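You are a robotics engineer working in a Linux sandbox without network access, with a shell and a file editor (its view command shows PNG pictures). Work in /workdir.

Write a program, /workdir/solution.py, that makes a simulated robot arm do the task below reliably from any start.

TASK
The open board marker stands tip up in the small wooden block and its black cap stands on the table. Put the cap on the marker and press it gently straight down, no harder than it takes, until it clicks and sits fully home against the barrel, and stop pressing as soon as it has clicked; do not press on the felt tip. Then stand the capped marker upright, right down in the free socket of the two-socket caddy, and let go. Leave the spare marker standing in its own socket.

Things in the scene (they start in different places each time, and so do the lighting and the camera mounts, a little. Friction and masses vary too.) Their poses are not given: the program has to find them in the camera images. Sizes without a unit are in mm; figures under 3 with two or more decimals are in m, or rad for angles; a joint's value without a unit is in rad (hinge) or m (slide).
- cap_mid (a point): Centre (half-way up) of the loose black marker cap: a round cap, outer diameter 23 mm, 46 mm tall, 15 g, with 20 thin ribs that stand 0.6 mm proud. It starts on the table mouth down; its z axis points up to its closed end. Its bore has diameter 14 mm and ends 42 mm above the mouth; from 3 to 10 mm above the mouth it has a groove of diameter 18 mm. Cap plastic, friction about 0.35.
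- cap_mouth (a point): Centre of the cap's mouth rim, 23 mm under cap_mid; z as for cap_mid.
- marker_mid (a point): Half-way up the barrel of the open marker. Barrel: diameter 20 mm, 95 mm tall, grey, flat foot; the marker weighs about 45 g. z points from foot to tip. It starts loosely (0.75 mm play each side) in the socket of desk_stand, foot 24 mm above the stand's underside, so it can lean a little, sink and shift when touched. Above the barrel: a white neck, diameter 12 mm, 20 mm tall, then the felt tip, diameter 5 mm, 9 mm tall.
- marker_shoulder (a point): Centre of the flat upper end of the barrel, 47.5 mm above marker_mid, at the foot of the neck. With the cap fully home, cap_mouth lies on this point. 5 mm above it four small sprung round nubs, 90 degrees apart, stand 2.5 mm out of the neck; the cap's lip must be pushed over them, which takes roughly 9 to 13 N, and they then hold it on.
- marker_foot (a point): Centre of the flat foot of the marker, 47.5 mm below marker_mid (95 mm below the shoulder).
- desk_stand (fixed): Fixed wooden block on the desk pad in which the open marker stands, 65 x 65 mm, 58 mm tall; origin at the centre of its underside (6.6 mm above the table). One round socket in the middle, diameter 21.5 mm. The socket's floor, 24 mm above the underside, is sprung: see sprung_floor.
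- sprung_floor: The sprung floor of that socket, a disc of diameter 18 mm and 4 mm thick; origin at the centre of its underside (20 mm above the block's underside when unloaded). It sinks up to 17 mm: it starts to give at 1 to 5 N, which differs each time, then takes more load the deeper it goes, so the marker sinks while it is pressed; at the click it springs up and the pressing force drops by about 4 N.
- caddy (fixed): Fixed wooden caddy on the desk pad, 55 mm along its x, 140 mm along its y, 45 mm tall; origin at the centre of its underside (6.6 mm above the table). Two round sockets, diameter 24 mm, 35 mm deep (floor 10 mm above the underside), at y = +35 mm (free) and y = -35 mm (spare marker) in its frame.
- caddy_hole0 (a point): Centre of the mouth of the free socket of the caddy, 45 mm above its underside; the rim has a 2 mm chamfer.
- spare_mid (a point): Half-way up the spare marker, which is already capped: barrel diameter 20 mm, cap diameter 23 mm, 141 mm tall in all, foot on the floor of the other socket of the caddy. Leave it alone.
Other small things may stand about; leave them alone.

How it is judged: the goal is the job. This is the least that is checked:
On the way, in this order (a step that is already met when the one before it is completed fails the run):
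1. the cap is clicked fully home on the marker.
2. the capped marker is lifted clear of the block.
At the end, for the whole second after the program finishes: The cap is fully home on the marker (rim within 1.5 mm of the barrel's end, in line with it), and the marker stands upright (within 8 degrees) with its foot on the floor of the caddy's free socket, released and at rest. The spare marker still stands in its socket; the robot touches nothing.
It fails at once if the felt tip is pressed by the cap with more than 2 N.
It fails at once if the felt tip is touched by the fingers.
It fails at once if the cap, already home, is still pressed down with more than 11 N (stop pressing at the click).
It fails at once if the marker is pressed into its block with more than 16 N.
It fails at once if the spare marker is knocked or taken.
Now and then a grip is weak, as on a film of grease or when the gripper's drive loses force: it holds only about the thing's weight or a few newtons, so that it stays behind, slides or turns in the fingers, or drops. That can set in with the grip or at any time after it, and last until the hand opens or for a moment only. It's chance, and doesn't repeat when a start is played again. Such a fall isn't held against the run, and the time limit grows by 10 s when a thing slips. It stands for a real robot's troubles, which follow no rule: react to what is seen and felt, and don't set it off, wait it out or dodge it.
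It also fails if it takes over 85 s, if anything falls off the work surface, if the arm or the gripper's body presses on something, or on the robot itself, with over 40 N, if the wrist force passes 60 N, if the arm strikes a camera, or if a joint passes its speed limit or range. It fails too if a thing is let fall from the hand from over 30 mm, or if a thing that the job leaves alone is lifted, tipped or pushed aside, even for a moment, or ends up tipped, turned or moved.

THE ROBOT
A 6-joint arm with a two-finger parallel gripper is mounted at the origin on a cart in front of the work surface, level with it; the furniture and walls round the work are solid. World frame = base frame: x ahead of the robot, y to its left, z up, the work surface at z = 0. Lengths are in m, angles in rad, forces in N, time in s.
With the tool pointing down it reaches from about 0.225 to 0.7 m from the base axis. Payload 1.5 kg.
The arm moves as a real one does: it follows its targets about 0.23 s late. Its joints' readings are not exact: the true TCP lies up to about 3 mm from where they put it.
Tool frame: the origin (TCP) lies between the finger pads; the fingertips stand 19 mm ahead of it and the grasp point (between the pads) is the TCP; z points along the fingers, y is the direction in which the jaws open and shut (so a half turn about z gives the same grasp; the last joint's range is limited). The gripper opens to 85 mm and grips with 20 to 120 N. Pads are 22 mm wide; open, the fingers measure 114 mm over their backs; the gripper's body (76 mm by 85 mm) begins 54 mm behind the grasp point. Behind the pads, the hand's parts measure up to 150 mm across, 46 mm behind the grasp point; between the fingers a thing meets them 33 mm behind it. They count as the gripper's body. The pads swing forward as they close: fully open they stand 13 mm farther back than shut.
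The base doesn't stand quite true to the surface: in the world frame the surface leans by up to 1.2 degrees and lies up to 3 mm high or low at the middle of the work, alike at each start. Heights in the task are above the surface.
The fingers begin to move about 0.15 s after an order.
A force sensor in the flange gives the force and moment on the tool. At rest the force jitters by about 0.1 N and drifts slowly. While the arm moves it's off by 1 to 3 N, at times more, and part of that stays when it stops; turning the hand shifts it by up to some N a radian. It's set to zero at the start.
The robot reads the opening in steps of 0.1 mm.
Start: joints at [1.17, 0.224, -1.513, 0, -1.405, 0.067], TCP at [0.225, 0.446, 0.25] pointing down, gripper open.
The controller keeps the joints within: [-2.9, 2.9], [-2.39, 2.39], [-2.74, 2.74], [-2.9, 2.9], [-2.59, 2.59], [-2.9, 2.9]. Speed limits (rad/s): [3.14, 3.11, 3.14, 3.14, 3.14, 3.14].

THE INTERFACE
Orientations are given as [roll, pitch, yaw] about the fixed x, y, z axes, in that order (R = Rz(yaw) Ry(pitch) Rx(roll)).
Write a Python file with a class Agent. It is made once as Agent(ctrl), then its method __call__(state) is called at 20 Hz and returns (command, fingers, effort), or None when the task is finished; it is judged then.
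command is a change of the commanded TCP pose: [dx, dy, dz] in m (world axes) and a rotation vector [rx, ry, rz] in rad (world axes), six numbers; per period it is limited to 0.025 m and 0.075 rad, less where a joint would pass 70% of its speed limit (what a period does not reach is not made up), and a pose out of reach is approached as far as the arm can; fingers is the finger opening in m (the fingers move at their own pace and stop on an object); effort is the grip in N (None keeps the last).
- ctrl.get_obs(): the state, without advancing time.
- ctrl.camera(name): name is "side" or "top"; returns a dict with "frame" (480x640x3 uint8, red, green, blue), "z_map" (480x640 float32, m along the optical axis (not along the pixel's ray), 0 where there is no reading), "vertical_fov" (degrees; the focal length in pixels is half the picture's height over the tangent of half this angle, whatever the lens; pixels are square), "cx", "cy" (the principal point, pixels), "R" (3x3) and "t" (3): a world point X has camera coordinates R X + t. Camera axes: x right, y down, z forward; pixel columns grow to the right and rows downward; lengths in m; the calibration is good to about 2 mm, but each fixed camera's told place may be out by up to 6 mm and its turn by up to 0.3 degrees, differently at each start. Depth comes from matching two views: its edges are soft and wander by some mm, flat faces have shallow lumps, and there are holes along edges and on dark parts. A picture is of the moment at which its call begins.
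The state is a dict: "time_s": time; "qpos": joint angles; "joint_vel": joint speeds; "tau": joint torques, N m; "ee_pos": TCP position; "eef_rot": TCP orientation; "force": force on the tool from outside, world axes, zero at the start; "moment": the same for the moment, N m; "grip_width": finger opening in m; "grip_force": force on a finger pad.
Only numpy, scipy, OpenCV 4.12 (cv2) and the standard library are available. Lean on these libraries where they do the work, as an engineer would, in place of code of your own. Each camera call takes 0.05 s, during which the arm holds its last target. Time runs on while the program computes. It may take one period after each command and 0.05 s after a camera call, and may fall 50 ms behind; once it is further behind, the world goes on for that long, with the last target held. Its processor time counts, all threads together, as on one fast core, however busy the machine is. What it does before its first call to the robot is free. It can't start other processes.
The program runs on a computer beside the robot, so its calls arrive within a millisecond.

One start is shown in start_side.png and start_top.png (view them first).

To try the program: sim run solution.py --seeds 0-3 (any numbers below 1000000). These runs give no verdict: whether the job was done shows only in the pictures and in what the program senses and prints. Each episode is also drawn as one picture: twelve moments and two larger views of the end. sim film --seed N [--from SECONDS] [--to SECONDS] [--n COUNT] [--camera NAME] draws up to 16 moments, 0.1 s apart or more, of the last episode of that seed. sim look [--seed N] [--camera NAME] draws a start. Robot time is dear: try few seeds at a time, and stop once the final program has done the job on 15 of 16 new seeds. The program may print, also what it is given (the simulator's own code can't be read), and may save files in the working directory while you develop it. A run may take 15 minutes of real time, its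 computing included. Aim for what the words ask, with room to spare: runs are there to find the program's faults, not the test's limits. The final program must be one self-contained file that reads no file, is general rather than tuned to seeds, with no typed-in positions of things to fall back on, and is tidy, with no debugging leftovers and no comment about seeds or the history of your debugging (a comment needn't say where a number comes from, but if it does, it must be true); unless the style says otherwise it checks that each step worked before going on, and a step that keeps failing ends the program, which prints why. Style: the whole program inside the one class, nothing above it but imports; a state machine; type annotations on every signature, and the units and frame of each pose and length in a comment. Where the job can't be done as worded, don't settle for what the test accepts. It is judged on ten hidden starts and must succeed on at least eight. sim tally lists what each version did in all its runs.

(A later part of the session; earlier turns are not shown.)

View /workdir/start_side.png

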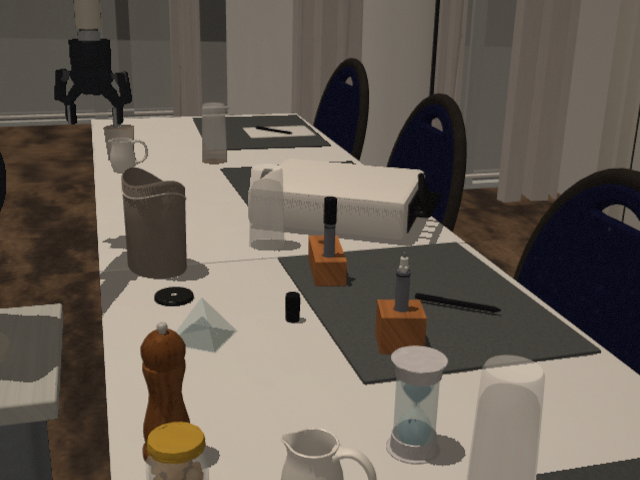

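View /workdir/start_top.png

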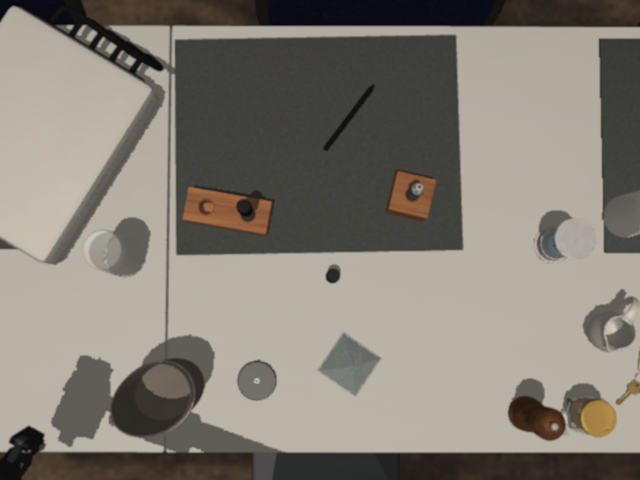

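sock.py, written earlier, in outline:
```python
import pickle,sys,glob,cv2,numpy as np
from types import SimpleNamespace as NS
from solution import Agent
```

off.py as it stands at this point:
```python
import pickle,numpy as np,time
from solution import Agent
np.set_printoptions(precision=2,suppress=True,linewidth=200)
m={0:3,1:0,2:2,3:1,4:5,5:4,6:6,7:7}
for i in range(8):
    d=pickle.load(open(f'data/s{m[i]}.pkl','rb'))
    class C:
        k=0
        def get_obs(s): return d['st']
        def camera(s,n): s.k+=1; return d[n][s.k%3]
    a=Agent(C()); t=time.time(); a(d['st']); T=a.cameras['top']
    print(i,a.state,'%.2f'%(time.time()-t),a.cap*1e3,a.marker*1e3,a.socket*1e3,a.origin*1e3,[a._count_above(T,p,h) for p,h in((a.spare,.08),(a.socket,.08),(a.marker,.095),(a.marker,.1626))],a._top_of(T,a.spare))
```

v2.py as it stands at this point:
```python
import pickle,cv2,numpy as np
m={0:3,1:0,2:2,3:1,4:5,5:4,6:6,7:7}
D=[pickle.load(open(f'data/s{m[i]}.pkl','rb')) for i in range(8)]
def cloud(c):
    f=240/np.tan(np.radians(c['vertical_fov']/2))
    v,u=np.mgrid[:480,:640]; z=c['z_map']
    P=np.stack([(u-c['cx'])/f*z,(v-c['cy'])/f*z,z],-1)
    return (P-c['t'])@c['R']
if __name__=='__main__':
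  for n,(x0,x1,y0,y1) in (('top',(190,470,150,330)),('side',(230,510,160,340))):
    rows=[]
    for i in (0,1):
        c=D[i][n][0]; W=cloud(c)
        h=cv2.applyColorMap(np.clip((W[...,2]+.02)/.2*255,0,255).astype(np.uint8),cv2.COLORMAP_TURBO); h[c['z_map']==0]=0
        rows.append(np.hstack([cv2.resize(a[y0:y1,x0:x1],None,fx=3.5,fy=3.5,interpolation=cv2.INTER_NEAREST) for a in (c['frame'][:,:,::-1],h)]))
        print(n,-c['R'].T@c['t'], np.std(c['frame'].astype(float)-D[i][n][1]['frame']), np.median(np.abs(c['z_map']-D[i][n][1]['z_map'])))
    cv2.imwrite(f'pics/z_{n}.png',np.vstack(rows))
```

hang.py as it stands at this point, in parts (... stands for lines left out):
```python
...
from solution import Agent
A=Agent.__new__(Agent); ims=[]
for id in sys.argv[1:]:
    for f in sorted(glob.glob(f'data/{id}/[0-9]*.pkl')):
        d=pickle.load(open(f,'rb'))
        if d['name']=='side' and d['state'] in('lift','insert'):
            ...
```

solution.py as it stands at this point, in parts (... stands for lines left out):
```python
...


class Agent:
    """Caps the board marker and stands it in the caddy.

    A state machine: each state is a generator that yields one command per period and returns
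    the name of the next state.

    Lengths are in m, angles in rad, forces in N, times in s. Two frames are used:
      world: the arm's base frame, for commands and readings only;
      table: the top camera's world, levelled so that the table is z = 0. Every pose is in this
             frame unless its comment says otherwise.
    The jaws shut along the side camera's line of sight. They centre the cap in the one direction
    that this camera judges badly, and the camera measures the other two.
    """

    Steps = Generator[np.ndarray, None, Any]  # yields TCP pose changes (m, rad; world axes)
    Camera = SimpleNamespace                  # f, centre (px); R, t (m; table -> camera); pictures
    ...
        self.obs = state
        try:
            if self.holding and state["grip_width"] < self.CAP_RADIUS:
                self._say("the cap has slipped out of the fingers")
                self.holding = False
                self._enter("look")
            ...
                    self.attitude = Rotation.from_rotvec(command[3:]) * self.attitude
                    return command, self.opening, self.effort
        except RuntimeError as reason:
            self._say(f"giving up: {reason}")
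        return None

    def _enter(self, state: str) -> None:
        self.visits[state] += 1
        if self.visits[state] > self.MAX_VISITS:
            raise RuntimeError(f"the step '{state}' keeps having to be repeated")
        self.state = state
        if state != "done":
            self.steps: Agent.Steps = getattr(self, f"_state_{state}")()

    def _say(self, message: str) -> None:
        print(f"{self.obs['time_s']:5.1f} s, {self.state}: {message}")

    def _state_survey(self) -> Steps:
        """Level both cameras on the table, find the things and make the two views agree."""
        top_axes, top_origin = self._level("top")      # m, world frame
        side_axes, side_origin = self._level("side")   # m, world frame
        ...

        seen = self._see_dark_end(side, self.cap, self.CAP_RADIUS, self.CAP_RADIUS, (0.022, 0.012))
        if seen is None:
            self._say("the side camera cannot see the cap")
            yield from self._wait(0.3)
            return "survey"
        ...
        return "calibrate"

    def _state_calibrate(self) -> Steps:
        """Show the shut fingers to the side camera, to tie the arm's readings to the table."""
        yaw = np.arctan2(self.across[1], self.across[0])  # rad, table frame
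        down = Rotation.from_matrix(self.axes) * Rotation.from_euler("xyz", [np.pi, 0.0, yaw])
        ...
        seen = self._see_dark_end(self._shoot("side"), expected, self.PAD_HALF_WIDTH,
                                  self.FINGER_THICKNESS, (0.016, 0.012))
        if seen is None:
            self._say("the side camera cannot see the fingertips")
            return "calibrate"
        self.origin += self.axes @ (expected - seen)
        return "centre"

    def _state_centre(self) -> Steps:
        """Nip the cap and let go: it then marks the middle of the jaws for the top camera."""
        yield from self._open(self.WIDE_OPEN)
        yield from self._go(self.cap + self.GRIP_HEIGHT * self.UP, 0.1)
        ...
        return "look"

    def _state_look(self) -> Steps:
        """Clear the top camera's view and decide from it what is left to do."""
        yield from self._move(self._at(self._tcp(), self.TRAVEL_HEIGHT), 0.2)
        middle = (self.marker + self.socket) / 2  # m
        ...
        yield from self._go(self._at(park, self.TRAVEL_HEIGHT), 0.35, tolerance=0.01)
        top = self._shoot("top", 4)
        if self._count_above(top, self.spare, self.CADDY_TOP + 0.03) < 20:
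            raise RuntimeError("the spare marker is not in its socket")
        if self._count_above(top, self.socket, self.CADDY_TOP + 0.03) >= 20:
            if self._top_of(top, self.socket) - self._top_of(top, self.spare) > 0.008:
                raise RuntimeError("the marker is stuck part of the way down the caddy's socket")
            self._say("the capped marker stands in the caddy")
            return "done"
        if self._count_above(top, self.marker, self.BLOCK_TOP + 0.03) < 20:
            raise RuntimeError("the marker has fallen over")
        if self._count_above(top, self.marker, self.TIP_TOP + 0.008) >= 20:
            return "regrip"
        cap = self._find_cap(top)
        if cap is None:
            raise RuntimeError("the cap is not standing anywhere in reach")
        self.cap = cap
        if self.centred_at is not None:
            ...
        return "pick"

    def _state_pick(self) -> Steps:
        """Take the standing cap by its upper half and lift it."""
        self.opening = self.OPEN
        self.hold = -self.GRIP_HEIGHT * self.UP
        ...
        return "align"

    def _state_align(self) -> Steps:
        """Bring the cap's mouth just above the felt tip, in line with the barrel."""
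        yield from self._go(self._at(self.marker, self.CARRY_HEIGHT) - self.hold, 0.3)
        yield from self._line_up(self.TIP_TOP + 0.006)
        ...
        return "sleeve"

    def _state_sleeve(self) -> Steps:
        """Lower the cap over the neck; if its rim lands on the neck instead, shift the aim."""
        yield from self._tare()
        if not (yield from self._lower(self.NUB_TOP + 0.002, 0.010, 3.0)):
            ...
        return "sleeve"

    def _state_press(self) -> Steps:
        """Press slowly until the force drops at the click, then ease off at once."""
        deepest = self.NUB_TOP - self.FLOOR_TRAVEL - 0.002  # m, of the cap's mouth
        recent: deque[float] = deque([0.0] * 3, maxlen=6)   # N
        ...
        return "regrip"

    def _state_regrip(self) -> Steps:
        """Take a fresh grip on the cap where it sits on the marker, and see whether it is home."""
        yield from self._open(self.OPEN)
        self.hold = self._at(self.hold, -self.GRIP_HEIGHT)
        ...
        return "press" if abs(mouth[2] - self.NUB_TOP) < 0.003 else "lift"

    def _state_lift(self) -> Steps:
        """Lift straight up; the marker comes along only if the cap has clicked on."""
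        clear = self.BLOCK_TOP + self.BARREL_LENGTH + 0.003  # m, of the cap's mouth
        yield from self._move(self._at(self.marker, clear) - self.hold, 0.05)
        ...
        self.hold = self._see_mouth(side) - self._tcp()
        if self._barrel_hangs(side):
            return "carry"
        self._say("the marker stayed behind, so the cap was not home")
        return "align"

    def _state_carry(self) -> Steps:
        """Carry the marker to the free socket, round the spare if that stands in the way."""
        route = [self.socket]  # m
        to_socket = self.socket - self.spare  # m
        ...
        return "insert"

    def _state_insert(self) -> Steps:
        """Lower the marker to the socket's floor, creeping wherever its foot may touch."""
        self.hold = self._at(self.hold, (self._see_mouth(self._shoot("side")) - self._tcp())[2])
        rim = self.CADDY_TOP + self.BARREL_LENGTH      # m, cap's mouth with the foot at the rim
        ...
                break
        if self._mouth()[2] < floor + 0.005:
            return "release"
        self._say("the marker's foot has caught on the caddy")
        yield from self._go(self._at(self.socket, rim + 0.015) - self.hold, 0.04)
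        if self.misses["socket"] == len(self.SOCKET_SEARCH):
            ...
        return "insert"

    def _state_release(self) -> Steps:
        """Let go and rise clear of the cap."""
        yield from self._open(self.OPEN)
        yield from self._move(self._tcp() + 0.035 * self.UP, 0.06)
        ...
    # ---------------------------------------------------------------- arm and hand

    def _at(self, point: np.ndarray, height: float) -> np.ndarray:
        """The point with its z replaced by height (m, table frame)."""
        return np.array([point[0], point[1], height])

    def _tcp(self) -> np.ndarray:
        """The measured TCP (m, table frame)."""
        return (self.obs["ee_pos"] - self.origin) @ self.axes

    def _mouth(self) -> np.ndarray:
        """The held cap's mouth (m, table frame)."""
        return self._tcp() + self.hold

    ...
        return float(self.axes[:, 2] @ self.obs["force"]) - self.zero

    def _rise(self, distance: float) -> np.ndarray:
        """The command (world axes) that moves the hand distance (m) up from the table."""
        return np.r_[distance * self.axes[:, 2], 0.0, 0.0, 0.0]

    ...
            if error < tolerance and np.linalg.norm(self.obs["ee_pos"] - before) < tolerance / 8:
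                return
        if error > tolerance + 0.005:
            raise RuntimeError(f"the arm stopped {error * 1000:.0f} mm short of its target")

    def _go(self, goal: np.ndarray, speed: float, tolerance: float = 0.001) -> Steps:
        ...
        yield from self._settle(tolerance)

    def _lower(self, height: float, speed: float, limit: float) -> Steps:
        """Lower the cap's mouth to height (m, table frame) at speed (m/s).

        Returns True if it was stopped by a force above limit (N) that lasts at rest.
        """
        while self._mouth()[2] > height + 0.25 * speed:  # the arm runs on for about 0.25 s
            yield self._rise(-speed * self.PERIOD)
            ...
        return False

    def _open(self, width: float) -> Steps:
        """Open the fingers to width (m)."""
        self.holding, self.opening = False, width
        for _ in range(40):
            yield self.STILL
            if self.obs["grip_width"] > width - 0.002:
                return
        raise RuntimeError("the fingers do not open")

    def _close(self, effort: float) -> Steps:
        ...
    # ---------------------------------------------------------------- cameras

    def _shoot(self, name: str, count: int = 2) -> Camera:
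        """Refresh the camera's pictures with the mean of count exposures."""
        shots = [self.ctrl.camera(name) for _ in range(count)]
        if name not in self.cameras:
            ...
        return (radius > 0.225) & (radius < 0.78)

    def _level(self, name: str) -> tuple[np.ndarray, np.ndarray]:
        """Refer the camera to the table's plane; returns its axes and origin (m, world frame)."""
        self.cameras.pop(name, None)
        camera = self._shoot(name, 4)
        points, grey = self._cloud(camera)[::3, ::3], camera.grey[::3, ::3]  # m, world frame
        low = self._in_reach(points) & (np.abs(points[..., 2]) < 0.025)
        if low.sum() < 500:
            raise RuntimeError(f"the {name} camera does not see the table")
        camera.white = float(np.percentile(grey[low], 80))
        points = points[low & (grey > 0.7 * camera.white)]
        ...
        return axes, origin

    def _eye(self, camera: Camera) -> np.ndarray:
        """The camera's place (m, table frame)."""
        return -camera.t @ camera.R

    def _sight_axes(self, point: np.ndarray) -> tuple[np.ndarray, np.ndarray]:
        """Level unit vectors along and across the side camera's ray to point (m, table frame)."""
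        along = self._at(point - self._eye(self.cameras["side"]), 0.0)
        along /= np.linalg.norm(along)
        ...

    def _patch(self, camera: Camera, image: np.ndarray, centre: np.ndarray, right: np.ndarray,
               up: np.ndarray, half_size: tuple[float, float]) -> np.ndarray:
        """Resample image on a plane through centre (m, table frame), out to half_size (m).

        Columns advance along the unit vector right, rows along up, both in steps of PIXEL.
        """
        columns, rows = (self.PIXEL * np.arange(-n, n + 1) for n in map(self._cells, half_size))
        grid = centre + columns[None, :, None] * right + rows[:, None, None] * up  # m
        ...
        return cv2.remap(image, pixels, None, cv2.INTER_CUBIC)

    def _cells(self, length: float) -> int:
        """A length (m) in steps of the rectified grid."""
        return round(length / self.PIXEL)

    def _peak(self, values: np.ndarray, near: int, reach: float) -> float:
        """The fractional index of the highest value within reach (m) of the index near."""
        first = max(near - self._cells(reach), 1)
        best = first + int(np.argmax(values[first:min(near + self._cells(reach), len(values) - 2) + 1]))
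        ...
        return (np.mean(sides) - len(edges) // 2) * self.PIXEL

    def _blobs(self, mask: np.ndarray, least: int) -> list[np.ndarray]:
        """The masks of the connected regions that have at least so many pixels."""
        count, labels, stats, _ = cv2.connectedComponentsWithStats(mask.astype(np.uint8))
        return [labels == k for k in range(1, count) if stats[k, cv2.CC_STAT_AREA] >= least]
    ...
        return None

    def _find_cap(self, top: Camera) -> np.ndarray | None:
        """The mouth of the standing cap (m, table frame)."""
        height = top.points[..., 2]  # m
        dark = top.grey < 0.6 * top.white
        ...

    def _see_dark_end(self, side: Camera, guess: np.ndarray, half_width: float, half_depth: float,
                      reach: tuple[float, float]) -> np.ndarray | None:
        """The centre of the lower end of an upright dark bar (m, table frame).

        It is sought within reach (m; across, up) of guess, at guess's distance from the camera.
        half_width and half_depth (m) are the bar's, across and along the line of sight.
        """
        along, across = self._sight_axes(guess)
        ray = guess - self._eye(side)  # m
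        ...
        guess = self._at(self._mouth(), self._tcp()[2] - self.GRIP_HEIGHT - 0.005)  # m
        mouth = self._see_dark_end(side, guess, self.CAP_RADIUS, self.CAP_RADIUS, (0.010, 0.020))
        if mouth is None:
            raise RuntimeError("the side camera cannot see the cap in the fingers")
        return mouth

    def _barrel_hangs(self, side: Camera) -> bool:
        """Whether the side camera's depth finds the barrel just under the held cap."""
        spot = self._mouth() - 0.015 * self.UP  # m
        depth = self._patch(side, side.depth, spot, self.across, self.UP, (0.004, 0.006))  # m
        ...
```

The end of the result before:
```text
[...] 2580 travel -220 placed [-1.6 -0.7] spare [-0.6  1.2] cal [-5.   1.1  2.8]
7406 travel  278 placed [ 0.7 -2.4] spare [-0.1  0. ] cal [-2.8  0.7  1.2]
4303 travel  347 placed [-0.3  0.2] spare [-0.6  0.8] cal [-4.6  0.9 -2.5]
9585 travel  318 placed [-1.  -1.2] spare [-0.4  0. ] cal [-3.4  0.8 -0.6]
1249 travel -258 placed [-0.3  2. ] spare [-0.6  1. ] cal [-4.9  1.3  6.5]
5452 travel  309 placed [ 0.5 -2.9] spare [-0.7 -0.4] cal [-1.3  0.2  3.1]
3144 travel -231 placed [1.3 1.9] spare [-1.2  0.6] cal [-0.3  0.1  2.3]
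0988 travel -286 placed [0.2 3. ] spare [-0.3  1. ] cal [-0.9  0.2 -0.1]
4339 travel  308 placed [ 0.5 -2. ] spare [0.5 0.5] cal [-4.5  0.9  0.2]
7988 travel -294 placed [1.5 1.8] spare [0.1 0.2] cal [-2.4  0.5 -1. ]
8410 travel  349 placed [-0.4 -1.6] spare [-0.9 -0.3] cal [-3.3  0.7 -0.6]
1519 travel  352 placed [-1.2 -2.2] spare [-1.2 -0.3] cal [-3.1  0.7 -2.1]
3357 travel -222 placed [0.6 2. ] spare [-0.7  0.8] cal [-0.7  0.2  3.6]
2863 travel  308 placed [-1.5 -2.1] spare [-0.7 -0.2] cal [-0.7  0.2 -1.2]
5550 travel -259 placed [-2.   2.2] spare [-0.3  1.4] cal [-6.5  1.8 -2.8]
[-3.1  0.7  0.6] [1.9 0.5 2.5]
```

```bash
cd /workdir; cat > solution.py <<'E'
from collections import Counter, deque
from collections.abc import Generator
from types import SimpleNamespace
from typing import Any

import cv2
import numpy as np
from scipy import ndimage
from scipy.spatial.transform import Rotation


class Agent:
    """Caps the board marker and stands it in the caddy.

    A state machine: each state is a generator that yields one command per period and returns
    the name of the next state. With no mishap the order is
      survey, calibrate, centre, look, pick, align, sleeve, press, lift, carry, insert, release,
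      look, done.

    Lengths are in m, angles in rad, forces in N, times in s. Two frames are used:
      world: the arm's base frame, for its commands and readings;
      table: the world as the top camera sees it, levelled so that the table is z = 0.
    The jaws shut along the side camera's line of sight. They centre the cap in the one direction
    that this camera judges badly, and the camera measures the other two.
    """

    Steps = Generator[np.ndarray, None, Any]  # yields TCP pose changes (m, rad; world axes)
    Camera = SimpleNamespace                  # f, centre (px); R, t (m; table -> camera); pictures

    PERIOD = 0.05                   # s
    UP = np.array([0.0, 0.0, 1.0])  # unit vector, table frame
    STILL = np.zeros(6)             # no change of pose (m, rad; world axes)
    CELL = 0.00025                  # m, grid of the rectified pictures
    MAX_VISITS = 6                  # of any one state

    # Sizes of the things, m.
    CAP_RADIUS, CAP_LENGTH = 0.0115, 0.046
    BARREL_RADIUS, BARREL_LENGTH = 0.010, 0.095
    BLOCK_SIZE, CADDY_SIZE, SOCKET_OFFSET = (0.065, 0.065), (0.055, 0.140), 0.035
    FLOOR_TRAVEL = 0.017

    # The hand and the arm, m.
    PAD_HALF_WIDTH, FINGER_THICKNESS, FINGERTIP = 0.011, 0.007, 0.019
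    GRIP_HEIGHT = 0.042             # TCP above the cap's mouth
    OPEN, WIDE_OPEN = 0.045, 0.060  # finger openings
    SHORTFALL = 0.003               # the TCP stands this much nearer the base axis than it reads

    # Heights, m, table frame.
    DESK_PAD = 0.0066
    BLOCK_TOP = DESK_PAD + 0.058
    SHOULDER = DESK_PAD + 0.024 + BARREL_LENGTH
    NUB_TOP = SHOULDER + 0.0075     # where the cap's mouth rests before it is pressed
    NECK_TOP = SHOULDER + 0.020
    TIP_TOP = NECK_TOP + 0.009
    CADDY_TOP = DESK_PAD + 0.045
    CADDY_FLOOR = DESK_PAD + 0.010
    CARRY_HEIGHT = TIP_TOP + 0.030  # of the cap's mouth
    TRAVEL_HEIGHT = 0.235           # of the empty hand's TCP

    # Forces, N.
    GRIP, LIGHT_GRIP = 40.0, 20.0
    CLICK_LEAST, CLICK_DROP, PRESS_LIMIT = 5.0, 2.0, 14.3

    # Successive shifts of the aim after a miss: m, (across, along) the line of sight.
    SEARCH = {"neck": ((0, 0.0014), (0, -0.0028), (0, 0.0041), (0, -0.0054)),
              "socket": ((0, 0.003), (0, -0.006), (0.003, 0.003), (-0.006, 0))}

    def __init__(self, ctrl: Any) -> None:
        self.ctrl = ctrl
        self.obs: dict[str, Any] = ctrl.get_obs()
        self.target = np.array(self.obs["ee_pos"], float)  # commanded TCP, m, world frame
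        self.attitude = Rotation.from_euler("xyz", self.obs["eef_rot"])  # commanded, world frame
        self.axes, self.origin = np.eye(3), np.zeros(3)    # the table frame, m, world frame
        self.cameras: dict[str, Agent.Camera] = {}
        self.opening, self.effort = 0.0, self.LIGHT_GRIP   # m, N
        self.holding = False
        self.zero = 0.0                                    # N, upward reading with no contact

        # Points on the table under the axes of the things, m, table frame.
        self.cap, self.marker, self.socket, self.spare = np.zeros((4, 3))
        self.sight, self.across = np.zeros((2, 3))         # level unit vectors, table frame
        self.hold = -self.GRIP_HEIGHT * self.UP            # TCP -> cap's mouth, m, table axes
        self.centred_at: np.ndarray | None = None          # TCP at the nip, m, table frame

        self.misses: Counter[str] = Counter()
        self.visits: Counter[str] = Counter()
        self._enter("survey")

    # ---------------------------------------------------------------- state machine

    def __call__(self, state: dict[str, Any]) -> tuple[np.ndarray, float, float] | None:
        self.obs = state
        try:
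            if self.holding and state["grip_width"] < self.CAP_RADIUS:
                self._say("the cap has slipped out of the fingers")
                self.holding = False
                self._enter("look")
            while self.state != "done":
                try:
                    command = next(self.steps)  # m and rad, world axes
                except StopIteration as finished:
                    self._enter(finished.value)
                else:
                    self.target += command[:3]
                    self.attitude = Rotation.from_rotvec(command[3:]) * self.attitude
                    return command, self.opening, self.effort
        except RuntimeError as reason:
            self._say(f"giving up: {reason}")
        return None

    def _enter(self, state: str) -> None:
        self.visits[state] += 1
        if self.visits[state] > self.MAX_VISITS:
            raise RuntimeError(f"the step '{state}' keeps having to be repeated")
        self.state = state
        if state != "done":
            self.steps: Agent.Steps = getattr(self, f"_state_{state}")()

    def _say(self, message: str) -> None:
        print(f"{self.obs['time_s']:5.1f} s, {self.state}: {message}")

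    def _state_survey(self) -> Steps:
        """Level both cameras on the table, find the things and make the two views agree."""
        top_axes, top_origin = self._level("top")     # m, world frame
        side_axes, side_origin = self._level("side")  # m, world frame
        top, side = self.cameras["top"], self.cameras["side"]
        block = self._find_box(top, self.BLOCK_SIZE, self.BLOCK_TOP)  # m, table frame
        caddy = self._find_box(top, self.CADDY_SIZE, self.CADDY_TOP)  # m, table frame
        cap = self._find_cap(top)                                     # m, table frame
        if block is None or caddy is None or cap is None:
            self._say("the top camera cannot see all of the block, the caddy and the cap")
            yield self.STILL
            return "survey"
        self.cap, self.marker = cap, block[0]
        self.socket, self.spare = sorted(
            (caddy[0] + way * self.SOCKET_OFFSET * caddy[1] for way in (1, -1)),
            key=lambda end: self._rises_above(top, end, self.CADDY_TOP + 0.03))
        self.sight, self.across = self._sight_axes(self.marker)

        seen = self._see_dark_end(  # the cap's mouth, m, the side camera's table frame
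            side, cap, self.CAP_RADIUS, self.CAP_RADIUS, (0.022, 0.012))
        if seen is None:
            self._say("the side camera cannot see the cap")
            yield self.STILL
            return "survey"
        ray = seen - self._eye(side)                            # m, table axes
        shift = seen + ray * (cap[2] - seen[2]) / ray[2] - cap  # top -> side view, m, table axes
        side.t += side.R @ shift
        self.axes = Rotation.from_matrix([top_axes, side_axes]).mean().as_matrix()
        self.origin = (top_origin + side_origin + side_axes @ shift) / 2
        return "calibrate"

    def _state_calibrate(self) -> Steps:
        """Show the shut fingers to the side camera, to tie the arm's readings to the table."""
        yaw = np.arctan2(self.across[1], self.across[0])         # rad, table frame
        down = Rotation.from_euler("xyz", [np.pi, 0.0, yaw])     # table frame
        yield from self._move(self._at(self.cap, self.TRAVEL_HEIGHT), 0.35,
                              Rotation.from_matrix(self.axes) * down)
        yield from self._go(self.cap + (self.CAP_LENGTH + self.FINGERTIP + 0.025) * self.UP, 0.25)
        expected = self._tcp() - self.FINGERTIP * self.UP        # fingertips, m, table frame
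        seen = self._see_dark_end(self._shoot("side"), expected,  # fingertips, m, table frame
                                  self.PAD_HALF_WIDTH, self.FINGER_THICKNESS, (0.016, 0.012))
        if seen is None:
            self._say("the side camera cannot see the fingertips")
            return "calibrate"
        self.origin += self.axes @ (expected - seen)
        return "centre"

    def _state_centre(self) -> Steps:
        """Nip the cap and let go: it then marks the middle of the jaws for the top camera."""
        yield from self._open(self.WIDE_OPEN)
        yield from self._go(self.cap + self.GRIP_HEIGHT * self.UP, 0.1)
        if not (yield from self._grip(self.LIGHT_GRIP)):
            raise RuntimeError("the cap is not where the cameras saw it")
        self.centred_at = self._tcp()
        yield from self._open(self.OPEN)
        return "look"

    def _state_look(self) -> Steps:
        """Clear the top camera's view and decide from it what is left to do."""
        yield from self._move(self._at(self._tcp(), self.TRAVEL_HEIGHT), 0.2)
        park = 0.34 * self._outward(self.marker + self.socket)  # m, table frame
        yield from self._go(self._at(park, self.TRAVEL_HEIGHT), 0.35, tolerance=0.01)
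        top = self._shoot("top", 4)
        if not self._rises_above(top, self.spare, self.CADDY_TOP + 0.03):
            raise RuntimeError("the spare marker is not in its socket")
        if self._rises_above(top, self.socket, self.CADDY_TOP + 0.03):
            seated = self.CADDY_FLOOR + self.BARREL_LENGTH + self.CAP_LENGTH  # m, table frame
            if self._rises_above(top, self.socket, seated + 0.008):
                raise RuntimeError("the marker is stuck part of the way down the caddy's socket")
            self._say("the capped marker stands in the caddy")
            return "done"
        if not self._rises_above(top, self.marker, self.BLOCK_TOP + 0.03):
            raise RuntimeError("the marker has fallen over")
        if self._rises_above(top, self.marker, self.TIP_TOP + 0.008):
            return "regrip"
        cap = self._find_cap(top)  # m, table frame
        if cap is None:
            raise RuntimeError("the cap is not standing anywhere in reach")
        self.cap = cap
        if self.centred_at is not None:
            self.origin += self.axes @ self.sight * (self.sight @ (self.centred_at - cap))
            self.centred_at = None
        return "pick"

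    def _state_pick(self) -> Steps:
        """Take the standing cap by its upper half and lift it."""
        self.opening = self.OPEN
        self.hold = -self.GRIP_HEIGHT * self.UP
        self.misses.clear()
        yield from self._move(self._at(self.cap, self.TRAVEL_HEIGHT), 0.35)
        yield from self._move(self.cap - self.hold + 0.035 * self.UP, 0.3)
        yield from self._go(self.cap - self.hold, 0.08)
        if not (yield from self._grip(self.GRIP)):
            return "look"
        yield from self._move(self._tcp_for(self.cap, self.CARRY_HEIGHT), 0.25)
        return "align"

    def _state_align(self) -> Steps:
        """Bring the cap's mouth just above the felt tip, in line with the barrel."""
        yield from self._go(self._tcp_for(self.marker, self.CARRY_HEIGHT), 0.3)
        for _ in range(2):
            yield from self._line_up(self.TIP_TOP + 0.006)
        return "sleeve"

    def _state_sleeve(self) -> Steps:
        """Lower the cap over the neck; if its rim lands on the neck instead, shift the aim."""
        yield from self._tare()
        if not (yield from self._lower(self.NUB_TOP + 0.002, 0.010, 3.0)):
            return "press"
        self._say("the cap has stopped short of the nubs")
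        before = self.hold[2]  # m, table axes
        yield from self._go(self._tcp_for(self.marker, self.NECK_TOP + 0.004), 0.03)
        yield from self._line_up(self.NECK_TOP + 0.004)
        if self.hold[2] > before - 0.003:  # it has not merely slid down in the fingers
            self._shift_aim("neck")
            yield from self._go(self._tcp_for(self.marker, self.NECK_TOP + 0.004), 0.03)
        return "sleeve"

    def _state_press(self) -> Steps:
        """Press slowly until the force drops at the click, then ease off at once."""
        loads = deque([self._load()] * 3, maxlen=6)  # N
        clicked = False
        while not clicked and self._grip_is_firm():
            load = np.mean(list(loads)[-3:])         # N
            depth = self.NUB_TOP - self._mouth()[2]  # m, below the first touch of the nubs
            meets_nothing = depth > 0.006 and load < 2.0
            if load > self.PRESS_LIMIT or depth > self.FLOOR_TRAVEL + 0.002 or meets_nothing:
                break
            speed = np.interp(load, (4.0, 7.0, 11.0), (0.006, 0.003, 0.002))  # m/s
            yield self._rise(-speed * self.PERIOD)
            loads.append(self._load())
            clicked = max(loads) > self.CLICK_LEAST and max(loads) - loads[-1] > self.CLICK_DROP
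        if clicked and self._grip_is_firm():
            yield self._rise(0.008)
            yield from self._wait(0.3)
            hold = yield from self._see_hold()  # m, table axes
            if abs(hold[2] - self.hold[2]) < 0.003:  # a slip also makes the force drop
                self._say(f"click at {max(loads):.1f} N")
                return "lift"
        self._say(f"no sure click after {max(loads):.1f} N; taking a fresh grip")
        yield self._brake()
        while self._load() > 1.5 and self._mouth()[2] < self.NUB_TOP:
            yield self._rise(0.008 * self.PERIOD)
        yield self._brake()
        return "regrip"

    def _state_regrip(self) -> Steps:
        """Take a fresh grip on the cap where it sits on the marker, and see whether it is home."""
        yield from self._open(self.OPEN)
        self.hold = self._at(self.hold, -self.GRIP_HEIGHT)
        above = self._tcp_for(self.marker, self.NUB_TOP + 0.012)  # m, table frame
        if np.linalg.norm((self._tcp() - above)[:2]) > 0.01:
            yield from self._move(self._at(above, self.TRAVEL_HEIGHT), 0.35)
        yield from self._go(above, 0.08)
        mouth = self._see_dark_end(  # m, table frame
            self._shoot("side", 3), self._at(self.marker, self.NUB_TOP),
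            self.CAP_RADIUS, self.CAP_RADIUS, (0.008, 0.016))
        if mouth is None:
            self._say("the side camera cannot see the cap on the marker")
            return "look"
        yield from self._go(self._tcp_for(self.marker, mouth[2]), 0.05)
        yield from self._tare()
        if not (yield from self._grip(self.GRIP)):
            return "look"
        return "press" if abs(mouth[2] - self.NUB_TOP) < 0.003 else "lift"

    def _state_lift(self) -> Steps:
        """Lift straight up; the marker comes along only if the cap has clicked on."""
        clear = self.BLOCK_TOP + self.BARREL_LENGTH + 0.003  # cap's mouth, m, table frame
        yield from self._move(self._tcp_for(self.marker, clear), 0.05)
        yield from self._go(self._tcp_for(self.marker, self.CARRY_HEIGHT), 0.08)
        self.hold = yield from self._see_hold()
        side = self.cameras["side"]
        if not self._barrel_hangs(side):
            self._say("the marker stayed behind, so the cap was not home")
            return "align"
        # The marker may hang a little askew: from here on, aim its foot instead of its cap.
        foot = self._mouth() - (self.BARREL_LENGTH - 0.008) * self.UP  # m, table frame
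        patch = self._patch(side, side.grey, foot, self.across, self.UP, (0.019, 0.009))
        self.hold = self.hold + self.across * self._middle(patch, self.BARREL_RADIUS)
        return "carry"

    def _state_carry(self) -> Steps:
        """Carry the marker to the free socket, round the spare if that stands in the way."""
        to_socket = self.socket - self.spare  # m, table axes
        if to_socket @ (self.marker - self.socket) < 0:
            aside = np.cross(to_socket, self.UP)                        # m, table axes
            detour = self.spare - aside * np.sign(aside @ self.spare)  # m, table frame
            yield from self._move(self._tcp_for(detour, self.CARRY_HEIGHT), 0.25)
        yield from self._go(self._tcp_for(self.socket, self.CARRY_HEIGHT), 0.25)
        return "insert"

    def _state_insert(self) -> Steps:
        """Lower the marker to the socket's floor, creeping wherever its foot may touch."""
        hold = yield from self._see_hold()  # m, table axes
        self.hold = self._at(self.hold, hold[2])
        # Heights of the cap's mouth with the foot at the rim and on the floor, m, table frame.
        rim, floor = self.CADDY_TOP + self.BARREL_LENGTH, self.CADDY_FLOOR + self.BARREL_LENGTH
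        yield from self._go(self._tcp_for(self.socket, rim + 0.005), 0.06)
        yield from self._tare()
        legs = ((rim - 0.003, 0.003), (floor + 0.005, 0.015), (floor - 0.005, 0.002))  # m, m/s
        for height, speed in legs:
            if (yield from self._lower(height, speed, 2.0)):
                break
        if self._mouth()[2] < floor + 0.005:
            return "release"
        self._say("the marker's foot has caught on the caddy")
        yield from self._move(self._tcp_for(self.socket, rim + 0.012), 0.04)
        self._shift_aim("socket")
        yield from self._go(self._tcp_for(self.socket, rim + 0.012), 0.04)
        return "insert"

    def _state_release(self) -> Steps:
        """Let go and rise clear of the cap."""
        yield from self._open(self.OPEN)
        yield from self._move(self._tcp() + 0.035 * self.UP, 0.06)
        return "look"

    def _shift_aim(self, place: str) -> None:
        """Take the next step of the search for the "neck" or the "socket"."""
        if self.misses[place] == len(self.SEARCH[place]):
            raise RuntimeError(f"every try has missed the {place}")
        across, along = self.SEARCH[place][self.misses[place]]  # m, about the line of sight
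        self.hold = self.hold + across * self.across + along * self.sight
        self.misses[place] += 1

    def _line_up(self, height: float) -> Steps:
        """Sight the held cap against the barrel; put it on that axis at height (m, table frame)."""
        side = self._shoot("side")
        patch = self._patch(side, side.grey, self._at(self.marker, self.SHOULDER - 0.025),
                            self.across, self.UP, (0.018, 0.017))
        side.t += side.R @ self.across * self._middle(patch, self.BARREL_RADIUS)
        self.hold = yield from self._see_hold()
        yield from self._go(self._tcp_for(self.marker, height), 0.05)

    def _see_hold(self) -> Steps:
        """Return the offset from the TCP to the held cap's mouth, as seen (m, table axes)."""
        for _ in range(4):
            side = self._shoot("side", 3)
            yield self.STILL
            guess = self._at(self._mouth(), self._tcp()[2] - self.GRIP_HEIGHT - 0.005)  # m, table
            mouth = self._see_dark_end(  # m, table frame
                side, guess, self.CAP_RADIUS, self.CAP_RADIUS, (0.010, 0.020))
            if mouth is not None:
                return mouth - self._tcp()
        raise RuntimeError("the side camera cannot see the cap in the fingers")

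    # ---------------------------------------------------------------- arm and hand

    def _at(self, point: np.ndarray, height: float) -> np.ndarray:
        """The point with its z replaced by height (m, table frame)."""
        return np.array([point[0], point[1], height])

    def _outward(self, point: np.ndarray) -> np.ndarray:
        """The level unit vector from the base axis towards point (m, either frame)."""
        return self._at(point, 0.0) / np.linalg.norm(point[:2])

    def _tcp(self) -> np.ndarray:
        """The measured TCP (m, table frame)."""
        reading = np.array(self.obs["ee_pos"])  # m, world frame
        return (reading - self.SHORTFALL * self._outward(reading) - self.origin) @ self.axes

    def _mouth(self) -> np.ndarray:
        """The held cap's mouth (m, table frame)."""
        return self._tcp() + self.hold

    def _tcp_for(self, place: np.ndarray, height: float) -> np.ndarray:
        """The TCP that puts the held cap's mouth over place at height (all m, table frame)."""
        return self._at(place, height) - self.hold

    def _load(self) -> float:
        """The upward contact force on the hand (N, table axes)."""
        return float(self.axes[:, 2] @ self.obs["force"]) - self.zero

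    def _rise(self, distance: float) -> np.ndarray:
        """The command (world axes) that moves the hand distance (m) up from the table."""
        return np.r_[distance * self.axes[:, 2], 0.0, 0.0, 0.0]

    def _brake(self) -> np.ndarray:
        """The command (m, world axes) that takes the target back to the height the hand is at."""
        return self._rise(self.axes[:, 2] @ (self.obs["ee_pos"] - self.target))

    def _wait(self, duration: float) -> Steps:
        """Stand still for duration (s)."""
        for _ in range(round(duration / self.PERIOD)):
            yield self.STILL

    def _mean_load(self) -> Steps:
        """Stand still briefly and return the mean upward force (N, table axes)."""
        loads = []
        for _ in range(4):
            yield self.STILL
            loads.append(self._load())
        return float(np.mean(loads))

    def _tare(self) -> Steps:
        """Take the present force reading as no contact."""
        offset = yield from self._mean_load()  # N
        self.zero += offset

    def _move(self, goal: np.ndarray, speed: float, attitude: Rotation | None = None) -> Steps:
        """Ease the target to goal (m, table frame) and attitude (world frame) at speed (m/s)."""
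        end = self.origin + self.axes @ goal                             # m, world frame
        span = end + self.SHORTFALL * self._outward(end) - self.target  # m, world axes
        turn = (np.zeros(3) if attitude is None                          # rad, world axes
                else (attitude * self.attitude.inv()).as_rotvec())
        duration = 1.5 * max(np.linalg.norm(span) / speed, np.linalg.norm(turn) / 1.2)  # s
        phase = np.linspace(0.0, 1.0, int(duration / self.PERIOD) + 4)
        for share in np.diff(phase ** 2 * (3 - 2 * phase)):
            yield share * np.r_[span, turn]

    def _go(self, goal: np.ndarray, speed: float, tolerance: float = 0.001) -> Steps:
        """Move to goal (m, table frame) at speed (m/s) and come to rest within tolerance (m)."""
        yield from self._move(goal, speed)
        for _ in range(25):
            before = np.array(self.obs["ee_pos"])  # m, world frame
            yield self.STILL
            error = np.linalg.norm(self.obs["ee_pos"] - self.target)  # m
            if error < tolerance and np.linalg.norm(self.obs["ee_pos"] - before) < tolerance / 8:
                return
        if error > tolerance + 0.005:
            raise RuntimeError(f"the arm stopped {error * 1000:.0f} mm short of its target")

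    def _lower(self, height: float, speed: float, limit: float) -> Steps:
        """Lower the cap's mouth to height (m, table frame) at speed (m/s).

        Returns True if it was stopped by a force above limit (N) that lasts at rest.
        """
        while self._mouth()[2] > height + 0.25 * speed:  # the arm runs on for about 0.25 s
            yield self._rise(-speed * self.PERIOD)
            if self._load() > limit:
                yield self._brake()
                yield from self._wait(0.2)
                if (yield from self._mean_load()) > 0.75 * limit:
                    return True
        return False

    def _open(self, width: float) -> Steps:
        """Open the fingers to width (m)."""
        self.holding, self.opening = False, width
        for _ in range(40):
            yield self.STILL
            if self.obs["grip_width"] > width - 0.002:
                return
        raise RuntimeError("the fingers do not open")

    def _grip_is_firm(self) -> bool:
        return self.obs["grip_force"] > self.effort / 2

    def _grip(self, effort: float) -> Steps:
        """Grip the cap with effort (N), afresh if the grip is weak; False if it is not there."""
        for _ in range(self.MAX_VISITS):
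            self.opening, self.effort = 0.0, effort
            yield from self._wait(0.75)
            found = abs(self.obs["grip_width"] - 2 * self.CAP_RADIUS) < 0.004
            if found and self._grip_is_firm():
                self.holding = True
                return True
            self._say("the grip is weak" if found else "the cap is not between the fingers")
            yield from self._open(self.OPEN)
            if not found:
                return False
        raise RuntimeError("the grip stays weak")

    # ---------------------------------------------------------------- cameras

    def _shoot(self, name: str, count: int = 2) -> Camera:
        """Refresh the camera's pictures with the mean of count exposures."""
        shots = [self.ctrl.camera(name) for _ in range(count)]
        if name not in self.cameras:
            first = shots[0]
            self.cameras[name] = SimpleNamespace(
                f=len(first["frame"]) / 2 / np.tan(np.radians(first["vertical_fov"]) / 2),
                centre=np.array([first["cx"], first["cy"]]),
                R=np.array(first["R"], float), t=np.array(first["t"], float))
        camera = self.cameras[name]
        camera.colour = sum(shot["frame"].astype(np.float32) for shot in shots) / count
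        camera.grey = cv2.cvtColor(camera.colour, cv2.COLOR_RGB2GRAY)
        readings = sum((shot["z_map"] > 0).astype(np.float32) for shot in shots)
        camera.depth = sum(shot["z_map"] for shot in shots) / np.maximum(readings, 1)  # m, camera
        if name == "top":
            camera.points = self._cloud(camera)  # m, table frame
        return camera

    def _cloud(self, camera: Camera) -> np.ndarray:
        """Each pixel's point, NaN with no depth (m; table frame once the camera is levelled)."""
        rows, columns = np.indices(camera.depth.shape)
        rays = np.dstack([(np.dstack([columns, rows]) - camera.centre) / camera.f,
                          np.ones(rows.shape)])                  # camera axes
        depth = np.where(camera.depth > 0, camera.depth, np.nan)  # m, camera frame
        return (rays * depth[..., None] - camera.t) @ camera.R

    def _in_reach(self, points: np.ndarray) -> np.ndarray:
        """Which of the points (m, either frame) lie about the arm's working ring."""
        radius = np.hypot(points[..., 0], points[..., 1])  # m, from the base axis
        return (radius > 0.225) & (radius < 0.78)

    def _level(self, name: str) -> tuple[np.ndarray, np.ndarray]:
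        """Refer the camera to the table's plane; returns its axes and origin (m, world frame)."""
        self.cameras.pop(name, None)
        camera = self._shoot(name, 4)
        points, grey = self._cloud(camera)[::3, ::3], camera.grey[::3, ::3]  # m, world frame
        low = self._in_reach(points) & (np.abs(points[..., 2]) < 0.025)
        if low.sum() < 500:
            raise RuntimeError(f"the {name} camera does not see the table")
        camera.white = float(np.percentile(grey[low], 80))
        points = points[low & (grey > 0.7 * camera.white)]
        for _ in range(4):
            design = np.c_[points[:, :2], np.ones(len(points))]
            plane = np.linalg.lstsq(design, points[:, 2], rcond=None)[0]  # slopes; m, world frame
            error = points[:, 2] - design @ plane                         # m, above the plane
            points = points[np.abs(error) < 2.5 * error.std()]
        axes = Rotation.align_vectors([-plane[0], -plane[1], 1.0], self.UP)[0].as_matrix()
        origin = plane[2] * self.UP  # m, world frame
        camera.R, camera.t = camera.R @ axes, camera.t + camera.R @ origin
        camera.points = self._cloud(camera)  # m, table frame
        return axes, origin

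    def _eye(self, camera: Camera) -> np.ndarray:
        """The camera's place (m, table frame)."""
        return -camera.t @ camera.R

    def _sight_axes(self, point: np.ndarray) -> tuple[np.ndarray, np.ndarray]:
        """Level unit vectors along and across the side camera's ray to point (m, table frame)."""
        along = self._outward(point - self._eye(self.cameras["side"]))
        return along, np.cross(along, self.UP)

    def _cells(self, length: float) -> int:
        """A length (m) in steps of the rectified grid."""
        return round(length / self.CELL)

    def _patch(self, camera: Camera, image: np.ndarray, centre: np.ndarray, right: np.ndarray,
               up: np.ndarray, half_size: tuple[float, float]) -> np.ndarray:
        """Resample image on a plane through centre (m, table frame), out to half_size (m).

        Columns advance along the unit vector right, rows along up, both in steps of CELL.
        """
        columns, rows = (self.CELL * np.arange(-n, n + 1) for n in map(self._cells, half_size))
        grid = centre + columns[None, :, None] * right + rows[:, None, None] * up  # m, table frame
        seen = grid @ camera.R.T + camera.t                                        # m, camera frame
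        pixels = (seen[..., :2] / seen[..., 2:] * camera.f + camera.centre).astype(np.float32)
        return cv2.remap(image, pixels, None, cv2.INTER_CUBIC)

    def _peak(self, values: np.ndarray, near: int, reach: float) -> float:
        """The fractional index of the highest value within reach (m) of the index near."""
        first = max(near - self._cells(reach), 1)
        last = min(near + self._cells(reach), len(values) - 2)
        best = first + int(np.argmax(values[first:last + 1]))
        before, top, after = values[best - 1:best + 2]
        bend = before - 2 * top + after
        return best + (float(np.clip((before - after) / (2 * bend), -1, 1)) if bend < 0 else 0.0)

    def _middle(self, patch: np.ndarray, half_width: float) -> float:
        """How far (m) right of the patch's centre is the middle of a stripe of half_width (m)."""
        edges = np.abs(ndimage.gaussian_filter1d(patch, 3, axis=1, order=1)).mean(axis=0)
        width = 2 * self._cells(half_width)
        left = int(np.argmax(edges[:-width] * edges[width:]))
        sides = [self._peak(edges, near, 0.0015) for near in (left, left + width)]
        return (np.mean(sides) - len(edges) // 2) * self.CELL

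    def _blobs(self, mask: np.ndarray, least: int) -> list[np.ndarray]:
        """The masks of the connected regions that have at least so many pixels."""
        count, labels, stats, _ = cv2.connectedComponentsWithStats(mask.astype(np.uint8))
        return [labels == k for k in range(1, count) if stats[k, cv2.CC_STAT_AREA] >= least]

    def _footprint(self, camera: Camera, blob: np.ndarray,
                   height: float) -> tuple[np.ndarray, np.ndarray, np.ndarray]:
        """Centre, (width, length) and long axis of the blob, laid at height (m, table frame)."""
        pixels = np.argwhere(blob)[:, ::-1]
        rays = np.c_[(pixels - camera.centre) / camera.f, np.ones(len(pixels))] @ camera.R
        eye = self._eye(camera)                                # m, table frame
        points = eye + rays * (height - eye[2]) / rays[:, 2:]  # m, table frame
        centre, size, degrees = cv2.minAreaRect(points[:, :2].astype(np.float32))
        yaw = np.radians(degrees + (90 if size[1] > size[0] else 0))  # rad, table frame
        return self._at(centre, height), np.sort(size), np.array([np.cos(yaw), np.sin(yaw), 0.0])

    def _find_box(self, top: Camera, size: tuple[float, float],
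                  height: float) -> tuple[np.ndarray, np.ndarray] | None:
        """Place and long axis of the wooden box of this size and height (m, table frame)."""
        red, blue = top.colour[..., 0].copy(), top.colour[..., 2]
        wood = (red > 1.3 * blue) & (red > blue + 15)
        for blob in self._blobs(wood & (np.abs(top.points[..., 2] - height) < 0.015), 400):
            centre, found, long_axis = self._footprint(top, blob, height)  # m, table frame
            if not self._in_reach(centre) or np.abs(found - size).max() > 0.012:
                continue
            short_axis = np.cross(long_axis, self.UP)
            for right, up, (width, length) in ((short_axis, long_axis, size),
                                               (long_axis, short_axis, size[::-1])):
                patch = self._patch(top, red, centre, right, up, (width / 2 + 0.008, 0.4 * length))
                centre = centre + right * self._middle(patch, width / 2)
            return self._at(centre, 0.0), long_axis
        return None

    def _find_cap(self, top: Camera) -> np.ndarray | None:
        """The mouth of the standing cap (m, table frame)."""
        height = top.points[..., 2]  # m, table frame
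        dark = top.grey < 0.7 * top.white
        for blob in self._blobs((height > 0.025) | (dark & np.isnan(height)), 80):
            heights = height[blob & ~np.isnan(height)]  # m, table frame
            if not len(heights) or blob.sum() > 400 or dark[blob].mean() < 0.6:
                continue
            centre, size, _ = self._footprint(top, blob, self.CAP_LENGTH / 2)  # m, table frame
            if (not self._in_reach(centre) or np.abs(size - 2 * self.CAP_RADIUS).max() > 0.010
                    or abs(np.percentile(heights, 70) - self.CAP_LENGTH) > 0.012):
                continue
            for _ in range(3):
                shifts = []  # m, table axes
                for yaw in np.linspace(0, np.pi, 6, endpoint=False):
                    right = np.array([np.cos(yaw), np.sin(yaw), 0.0])
                    patch = self._patch(top, top.grey, centre, right, np.cross(self.UP, right),
                                        (self.CAP_RADIUS + 0.005, 0.003))
                    shifts.append(right * self._middle(patch, self.CAP_RADIUS))
                centre = centre + 2 * np.mean(shifts, axis=0)
            around = ndimage.binary_dilation(blob, iterations=12) & (height < 0.015)
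            on_pad = np.median(height[around]) > self.DESK_PAD / 2 and dark[around].mean() > 0.5
            return self._at(centre, self.DESK_PAD if on_pad else 0.0)
        return None

    def _rises_above(self, top: Camera, place: np.ndarray, height: float) -> bool:
        """Whether something standing at place reaches above height (m, table frame)."""
        near = np.linalg.norm(top.points[..., :2] - place[:2], axis=2) < self.CAP_RADIUS + 0.004
        return bool(np.sum(top.points[near, 2] > height) >= 20)

    def _see_dark_end(self, side: Camera, guess: np.ndarray, half_width: float, half_depth: float,
                      reach: tuple[float, float]) -> np.ndarray | None:
        """The centre of the lower end of an upright dark bar (m, table frame).

        It is sought within reach (m; across, up) of guess, at guess's distance from the camera.
        half_width and half_depth (m) are the bar's, across and along the line of sight.
        """
        along, across = self._sight_axes(guess)
        ray = guess - self._eye(side)               # m, table axes
        sag = -half_depth * ray[2] / (ray @ along)  # m, by which the end's near edge looks lower
        half, tall, band = self._cells(half_width), self._cells(0.012), self._cells(0.003)
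        patch = self._patch(side, side.grey, guess - sag * self.UP, across, self.UP,
                            (reach[0] + half_width + 0.004, reach[1] + 0.013))

        # Dark inside the bar, lighter beside and below it; the end's edge is at the middle row.
        template = np.zeros((2 * tall + 1, 2 * (half + band) + 1), np.float32)
        for rows, columns, weight in ((np.s_[tall:], np.s_[band:-band], -1.0),
                                      (np.s_[tall:], np.s_[:band], 0.25),
                                      (np.s_[tall:], np.s_[-band:], 0.25),
                                      (np.s_[tall - band:tall], np.s_[2 * band:-2 * band], 0.5)):
            template[rows, columns] = weight / template[rows, columns].size
        scores = cv2.matchTemplate(np.log(np.maximum(patch, 0) + 10), template, cv2.TM_CCORR)
        _, contrast, _, (left, bottom) = cv2.minMaxLoc(scores)
        if contrast < 0.1:
            return None

        row, column = bottom + tall, left + half + band
        stripe = patch[row + band:row + tall, left:left + template.shape[1]]
        profile = patch[:, column - half // 3:column + half // 3 + 1].mean(axis=1)
        edge = self._peak(-ndimage.gaussian_filter1d(profile, 3, order=1), row, 0.002)
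        right = self.CELL * (column - patch.shape[1] // 2) + self._middle(stripe, half_width)  # m
        return guess + right * across + self.CELL * (edge - patch.shape[0] // 2) * self.UP

    def _barrel_hangs(self, side: Camera) -> bool:
        """Whether the side camera's depth finds the barrel just under the held cap."""
        spot = self._mouth() - 0.015 * self.UP  # m, table frame
        depth = self._patch(side, side.depth, spot, self.across, self.UP, (0.004, 0.006))  # m
        return bool(np.mean(np.abs(depth - (side.R @ spot + side.t)[2]) < 0.04) > 0.4)
E
cat > re.py.txt <<'E'
E
rm re.py.txt; cat > rep.py <<'E'
# replay the stored side pictures through the present detectors
from sock import *
import os
sc=[]; o=cv2.minMaxLoc
def mm(x): r=o(x); sc.append(r[1]); return r
cv2.minMaxLoc=mm
for id in sorted(d for d in os.listdir('data') if d.isdigit()):
    S=[load(f) for f in sorted(glob.glob(f'data/{id}/[0-9]*.pkl'))]; line=id
    for d,c in S:
        if d['name']=='side' and d['state'] in('align','lift','insert'):
            A.cameras={'side':c}; m=d['tcp']+d['hold']; g=A._at(m,d['tcp'][2]-.047); r=A._see_dark_end(c,g,.0115,.0115,(.01,.02)); al,ac=A._sight_axes(m)
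            sp=r-[0,0,.015]; dep=A._patch(c,c.depth.astype(np.float32),sp,ac,A.UP,(.004,.006)); fr=np.mean(abs(dep-(c.R@sp+c.t)[2])<.04)
            line+=' |%s c%.2f z%.1f h%.1f'%(d['state'][0],sc[-1],(r-d['tcp'])[2]*1e3,fr)
    t=[c for d,c in S if d['name']=='top' and d['state']=='look']
    if t:
        t0=t[0]; t0.white=np.percentile(t0.grey[abs(t0.points[...,2])<.02],80); cap=A._find_cap(t0); u=(t0.R@(cap+[0,0,.046])+t0.t); u=(u[:2]/u[2]*t0.f+t0.centre).astype(int)
        line+=' capgrey %.2f nan %.2f'%(t0.grey[u[1],u[0]]/t0.white,np.mean(t0.depth[u[1]-5:u[1]+6,u[0]-5:u[0]+6]==0))
        P=t0.points[t0.points[...,2]<.4]; 
    print(line)
E
python3 rep.py; sed -i 's/,\[a._count_above.*$/)/' off.py; python3 off.py; python3 -c "
from v2 import *
W=cloud(D[0]['top'][0]); m=(D[0]['top'][0]['z_map']>0)&(W[...,0]>.2)&(W[...,0]<.6)&(W[...,1]>0)&(W[...,1]<.38); print(np.sort(W[m][:,2])[-30])"
```

```text
0988 |a c1.00 z-41.8 h0.0 |a c0.98 z-41.7 h0.2 |l c0.63 z-42.3 h1.0 |i c0.40 z-41.7 h1.0 capgrey 0.28 nan 0.00
1249 |a c0.89 z-41.3 h0.0 |a c0.88 z-41.6 h0.2 |l c0.55 z-42.0 h1.0 |i c0.61 z-42.8 h1.0 capgrey 0.33 nan 0.00
1519 |a c1.44 z-42.5 h0.0 |a c1.21 z-42.6 h0.3 |l c1.16 z-42.6 h1.0 |i c1.26 z-41.7 h1.0 capgrey 0.17 nan 0.00
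2580 |a c0.86 z-41.5 h0.0 |a c0.85 z-41.1 h0.3 |l c0.57 z-41.0 h1.0 |i c0.60 z-41.0 h1.0 |i c0.59 z-42.2 h1.0 capgrey 0.14 nan 0.00
2863 |a c1.32 z-41.6 h0.0 |a c1.34 z-41.9 h0.3 |l c1.09 z-41.4 h1.0 |i c1.27 z-43.0 h0.9 capgrey 0.36 nan 0.00
3144 |a c1.88 z-41.2 h0.0 |a c1.84 z-41.3 h0.1 |l c1.36 z-41.9 h1.0 |i c1.03 z-41.5 h1.0 capgrey 0.37 nan 0.00
3357 |a c1.75 z-41.6 h0.0 |a c1.66 z-41.4 h0.1 |l c1.27 z-42.3 h1.0 |i c1.19 z-42.4 h1.0 capgrey 0.17 nan 0.00
4303 |a c1.40 z-42.8 h0.0 |a c1.58 z-42.9 h0.3 |l c1.11 z-42.3 h1.0 |i c1.35 z-42.2 h0.8 capgrey 0.30 nan 0.00
4339 |a c1.41 z-41.6 h0.0 |a c1.44 z-41.1 h0.0 |l c1.09 z-41.5 h1.0 |i c1.27 z-42.3 h1.0 capgrey 0.14 nan 0.00
5452 |a c1.41 z-42.7 h0.0 |a c1.28 z-42.8 h0.1 |l c1.09 z-42.9 h1.0 |i c1.24 z-42.1 h0.9 capgrey 0.39 nan 0.00
5550 |a c1.13 z-42.2 h0.0 |a c1.14 z-42.2 h0.4 |l c0.68 z-42.5 h0.9 |i c0.46 z-42.8 h1.0 capgrey 0.22 nan 0.00
6822 |a c1.42 z-41.9 h0.0 |a c1.40 z-42.1 h0.1 |l c1.13 z-41.4 h1.0 |i c1.37 z-41.4 h1.0 |i c1.32 z-42.1 h0.9 |i c1.31 z-40.5 h1.0 |i c1.36 z-40.9 h0.9 capgrey 0.27 nan 0.00
7406 |a c0.79 z-42.3 h0.0 |a c0.81 z-42.4 h0.1 |l c0.59 z-42.2 h1.0 |i c0.68 z-42.8 h1.0 capgrey 0.24 nan 0.00
7988 |a c1.89 z-42.6 h0.0 |a c1.84 z-43.1 h0.1 |l c1.30 z-43.3 h0.8 |i c1.20 z-43.0 h1.0 capgrey 0.44 nan 0.00
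8410 |a c1.36 z-40.9 h0.0 |a c1.17 z-41.2 h0.2 |l c1.14 z-40.9 h1.0 |i c1.37 z-41.5 h1.0 capgrey 0.23 nan 0.00
9585 |a c0.66 z-42.1 h0.0 |a c0.60 z-41.9 h0.1 |l c0.45 z-42.1 h1.0 |i c0.62 z-41.6 h0.9 capgrey 0.25 nan 0.00
0 calibrate 0.15 [490.33 -38.23   0.  ] [641.98 166.19   0.  ] [645.29 -41.37   0.  ] [-1.81  2.87 -1.37]
1 calibrate 0.14 [476.12 -53.82   0.  ] [ 614.67 -102.69    0.  ] [629.42 248.89   0.  ] [ 4.46 -1.61 -5.99]
2 calibrate 0.17 [499.06 -14.87   0.  ] [621.12 169.02   0.  ] [652.74 -54.6    0.  ] [-1.61  2.68 -1.87]
3 calibrate 0.14 [492.82  51.48   0.  ] [ 605.77 -114.54    0.  ] [614.02 192.31   0.  ] [ 2.18  5.   -3.25]
4 calibrate 0.13 [500.3  -65.26   0.  ] [651.53 181.99   0.  ] [639.02 -78.13   0.  ] [ 1.42 -3.48 -3.36]
5 calibrate 0.14 [484.55  53.27   0.  ] [ 602.38 -113.35    0.  ] [661.73 231.41   0.  ] [-1.38 -0.63 -4.94]
6 calibrate 0.13 [470.94  91.22   0.  ] [632.32 168.05   0.  ] [664.3  -63.23   0.  ] [ 2.74  6.11 -1.83]
7 calibrate 0.14 [502.58  39.92   0.  ] [620.94 -78.45   0.  ] [630.54 238.01   0.  ] [-2.8   4.02 -5.56]
0.17490010954477567
```

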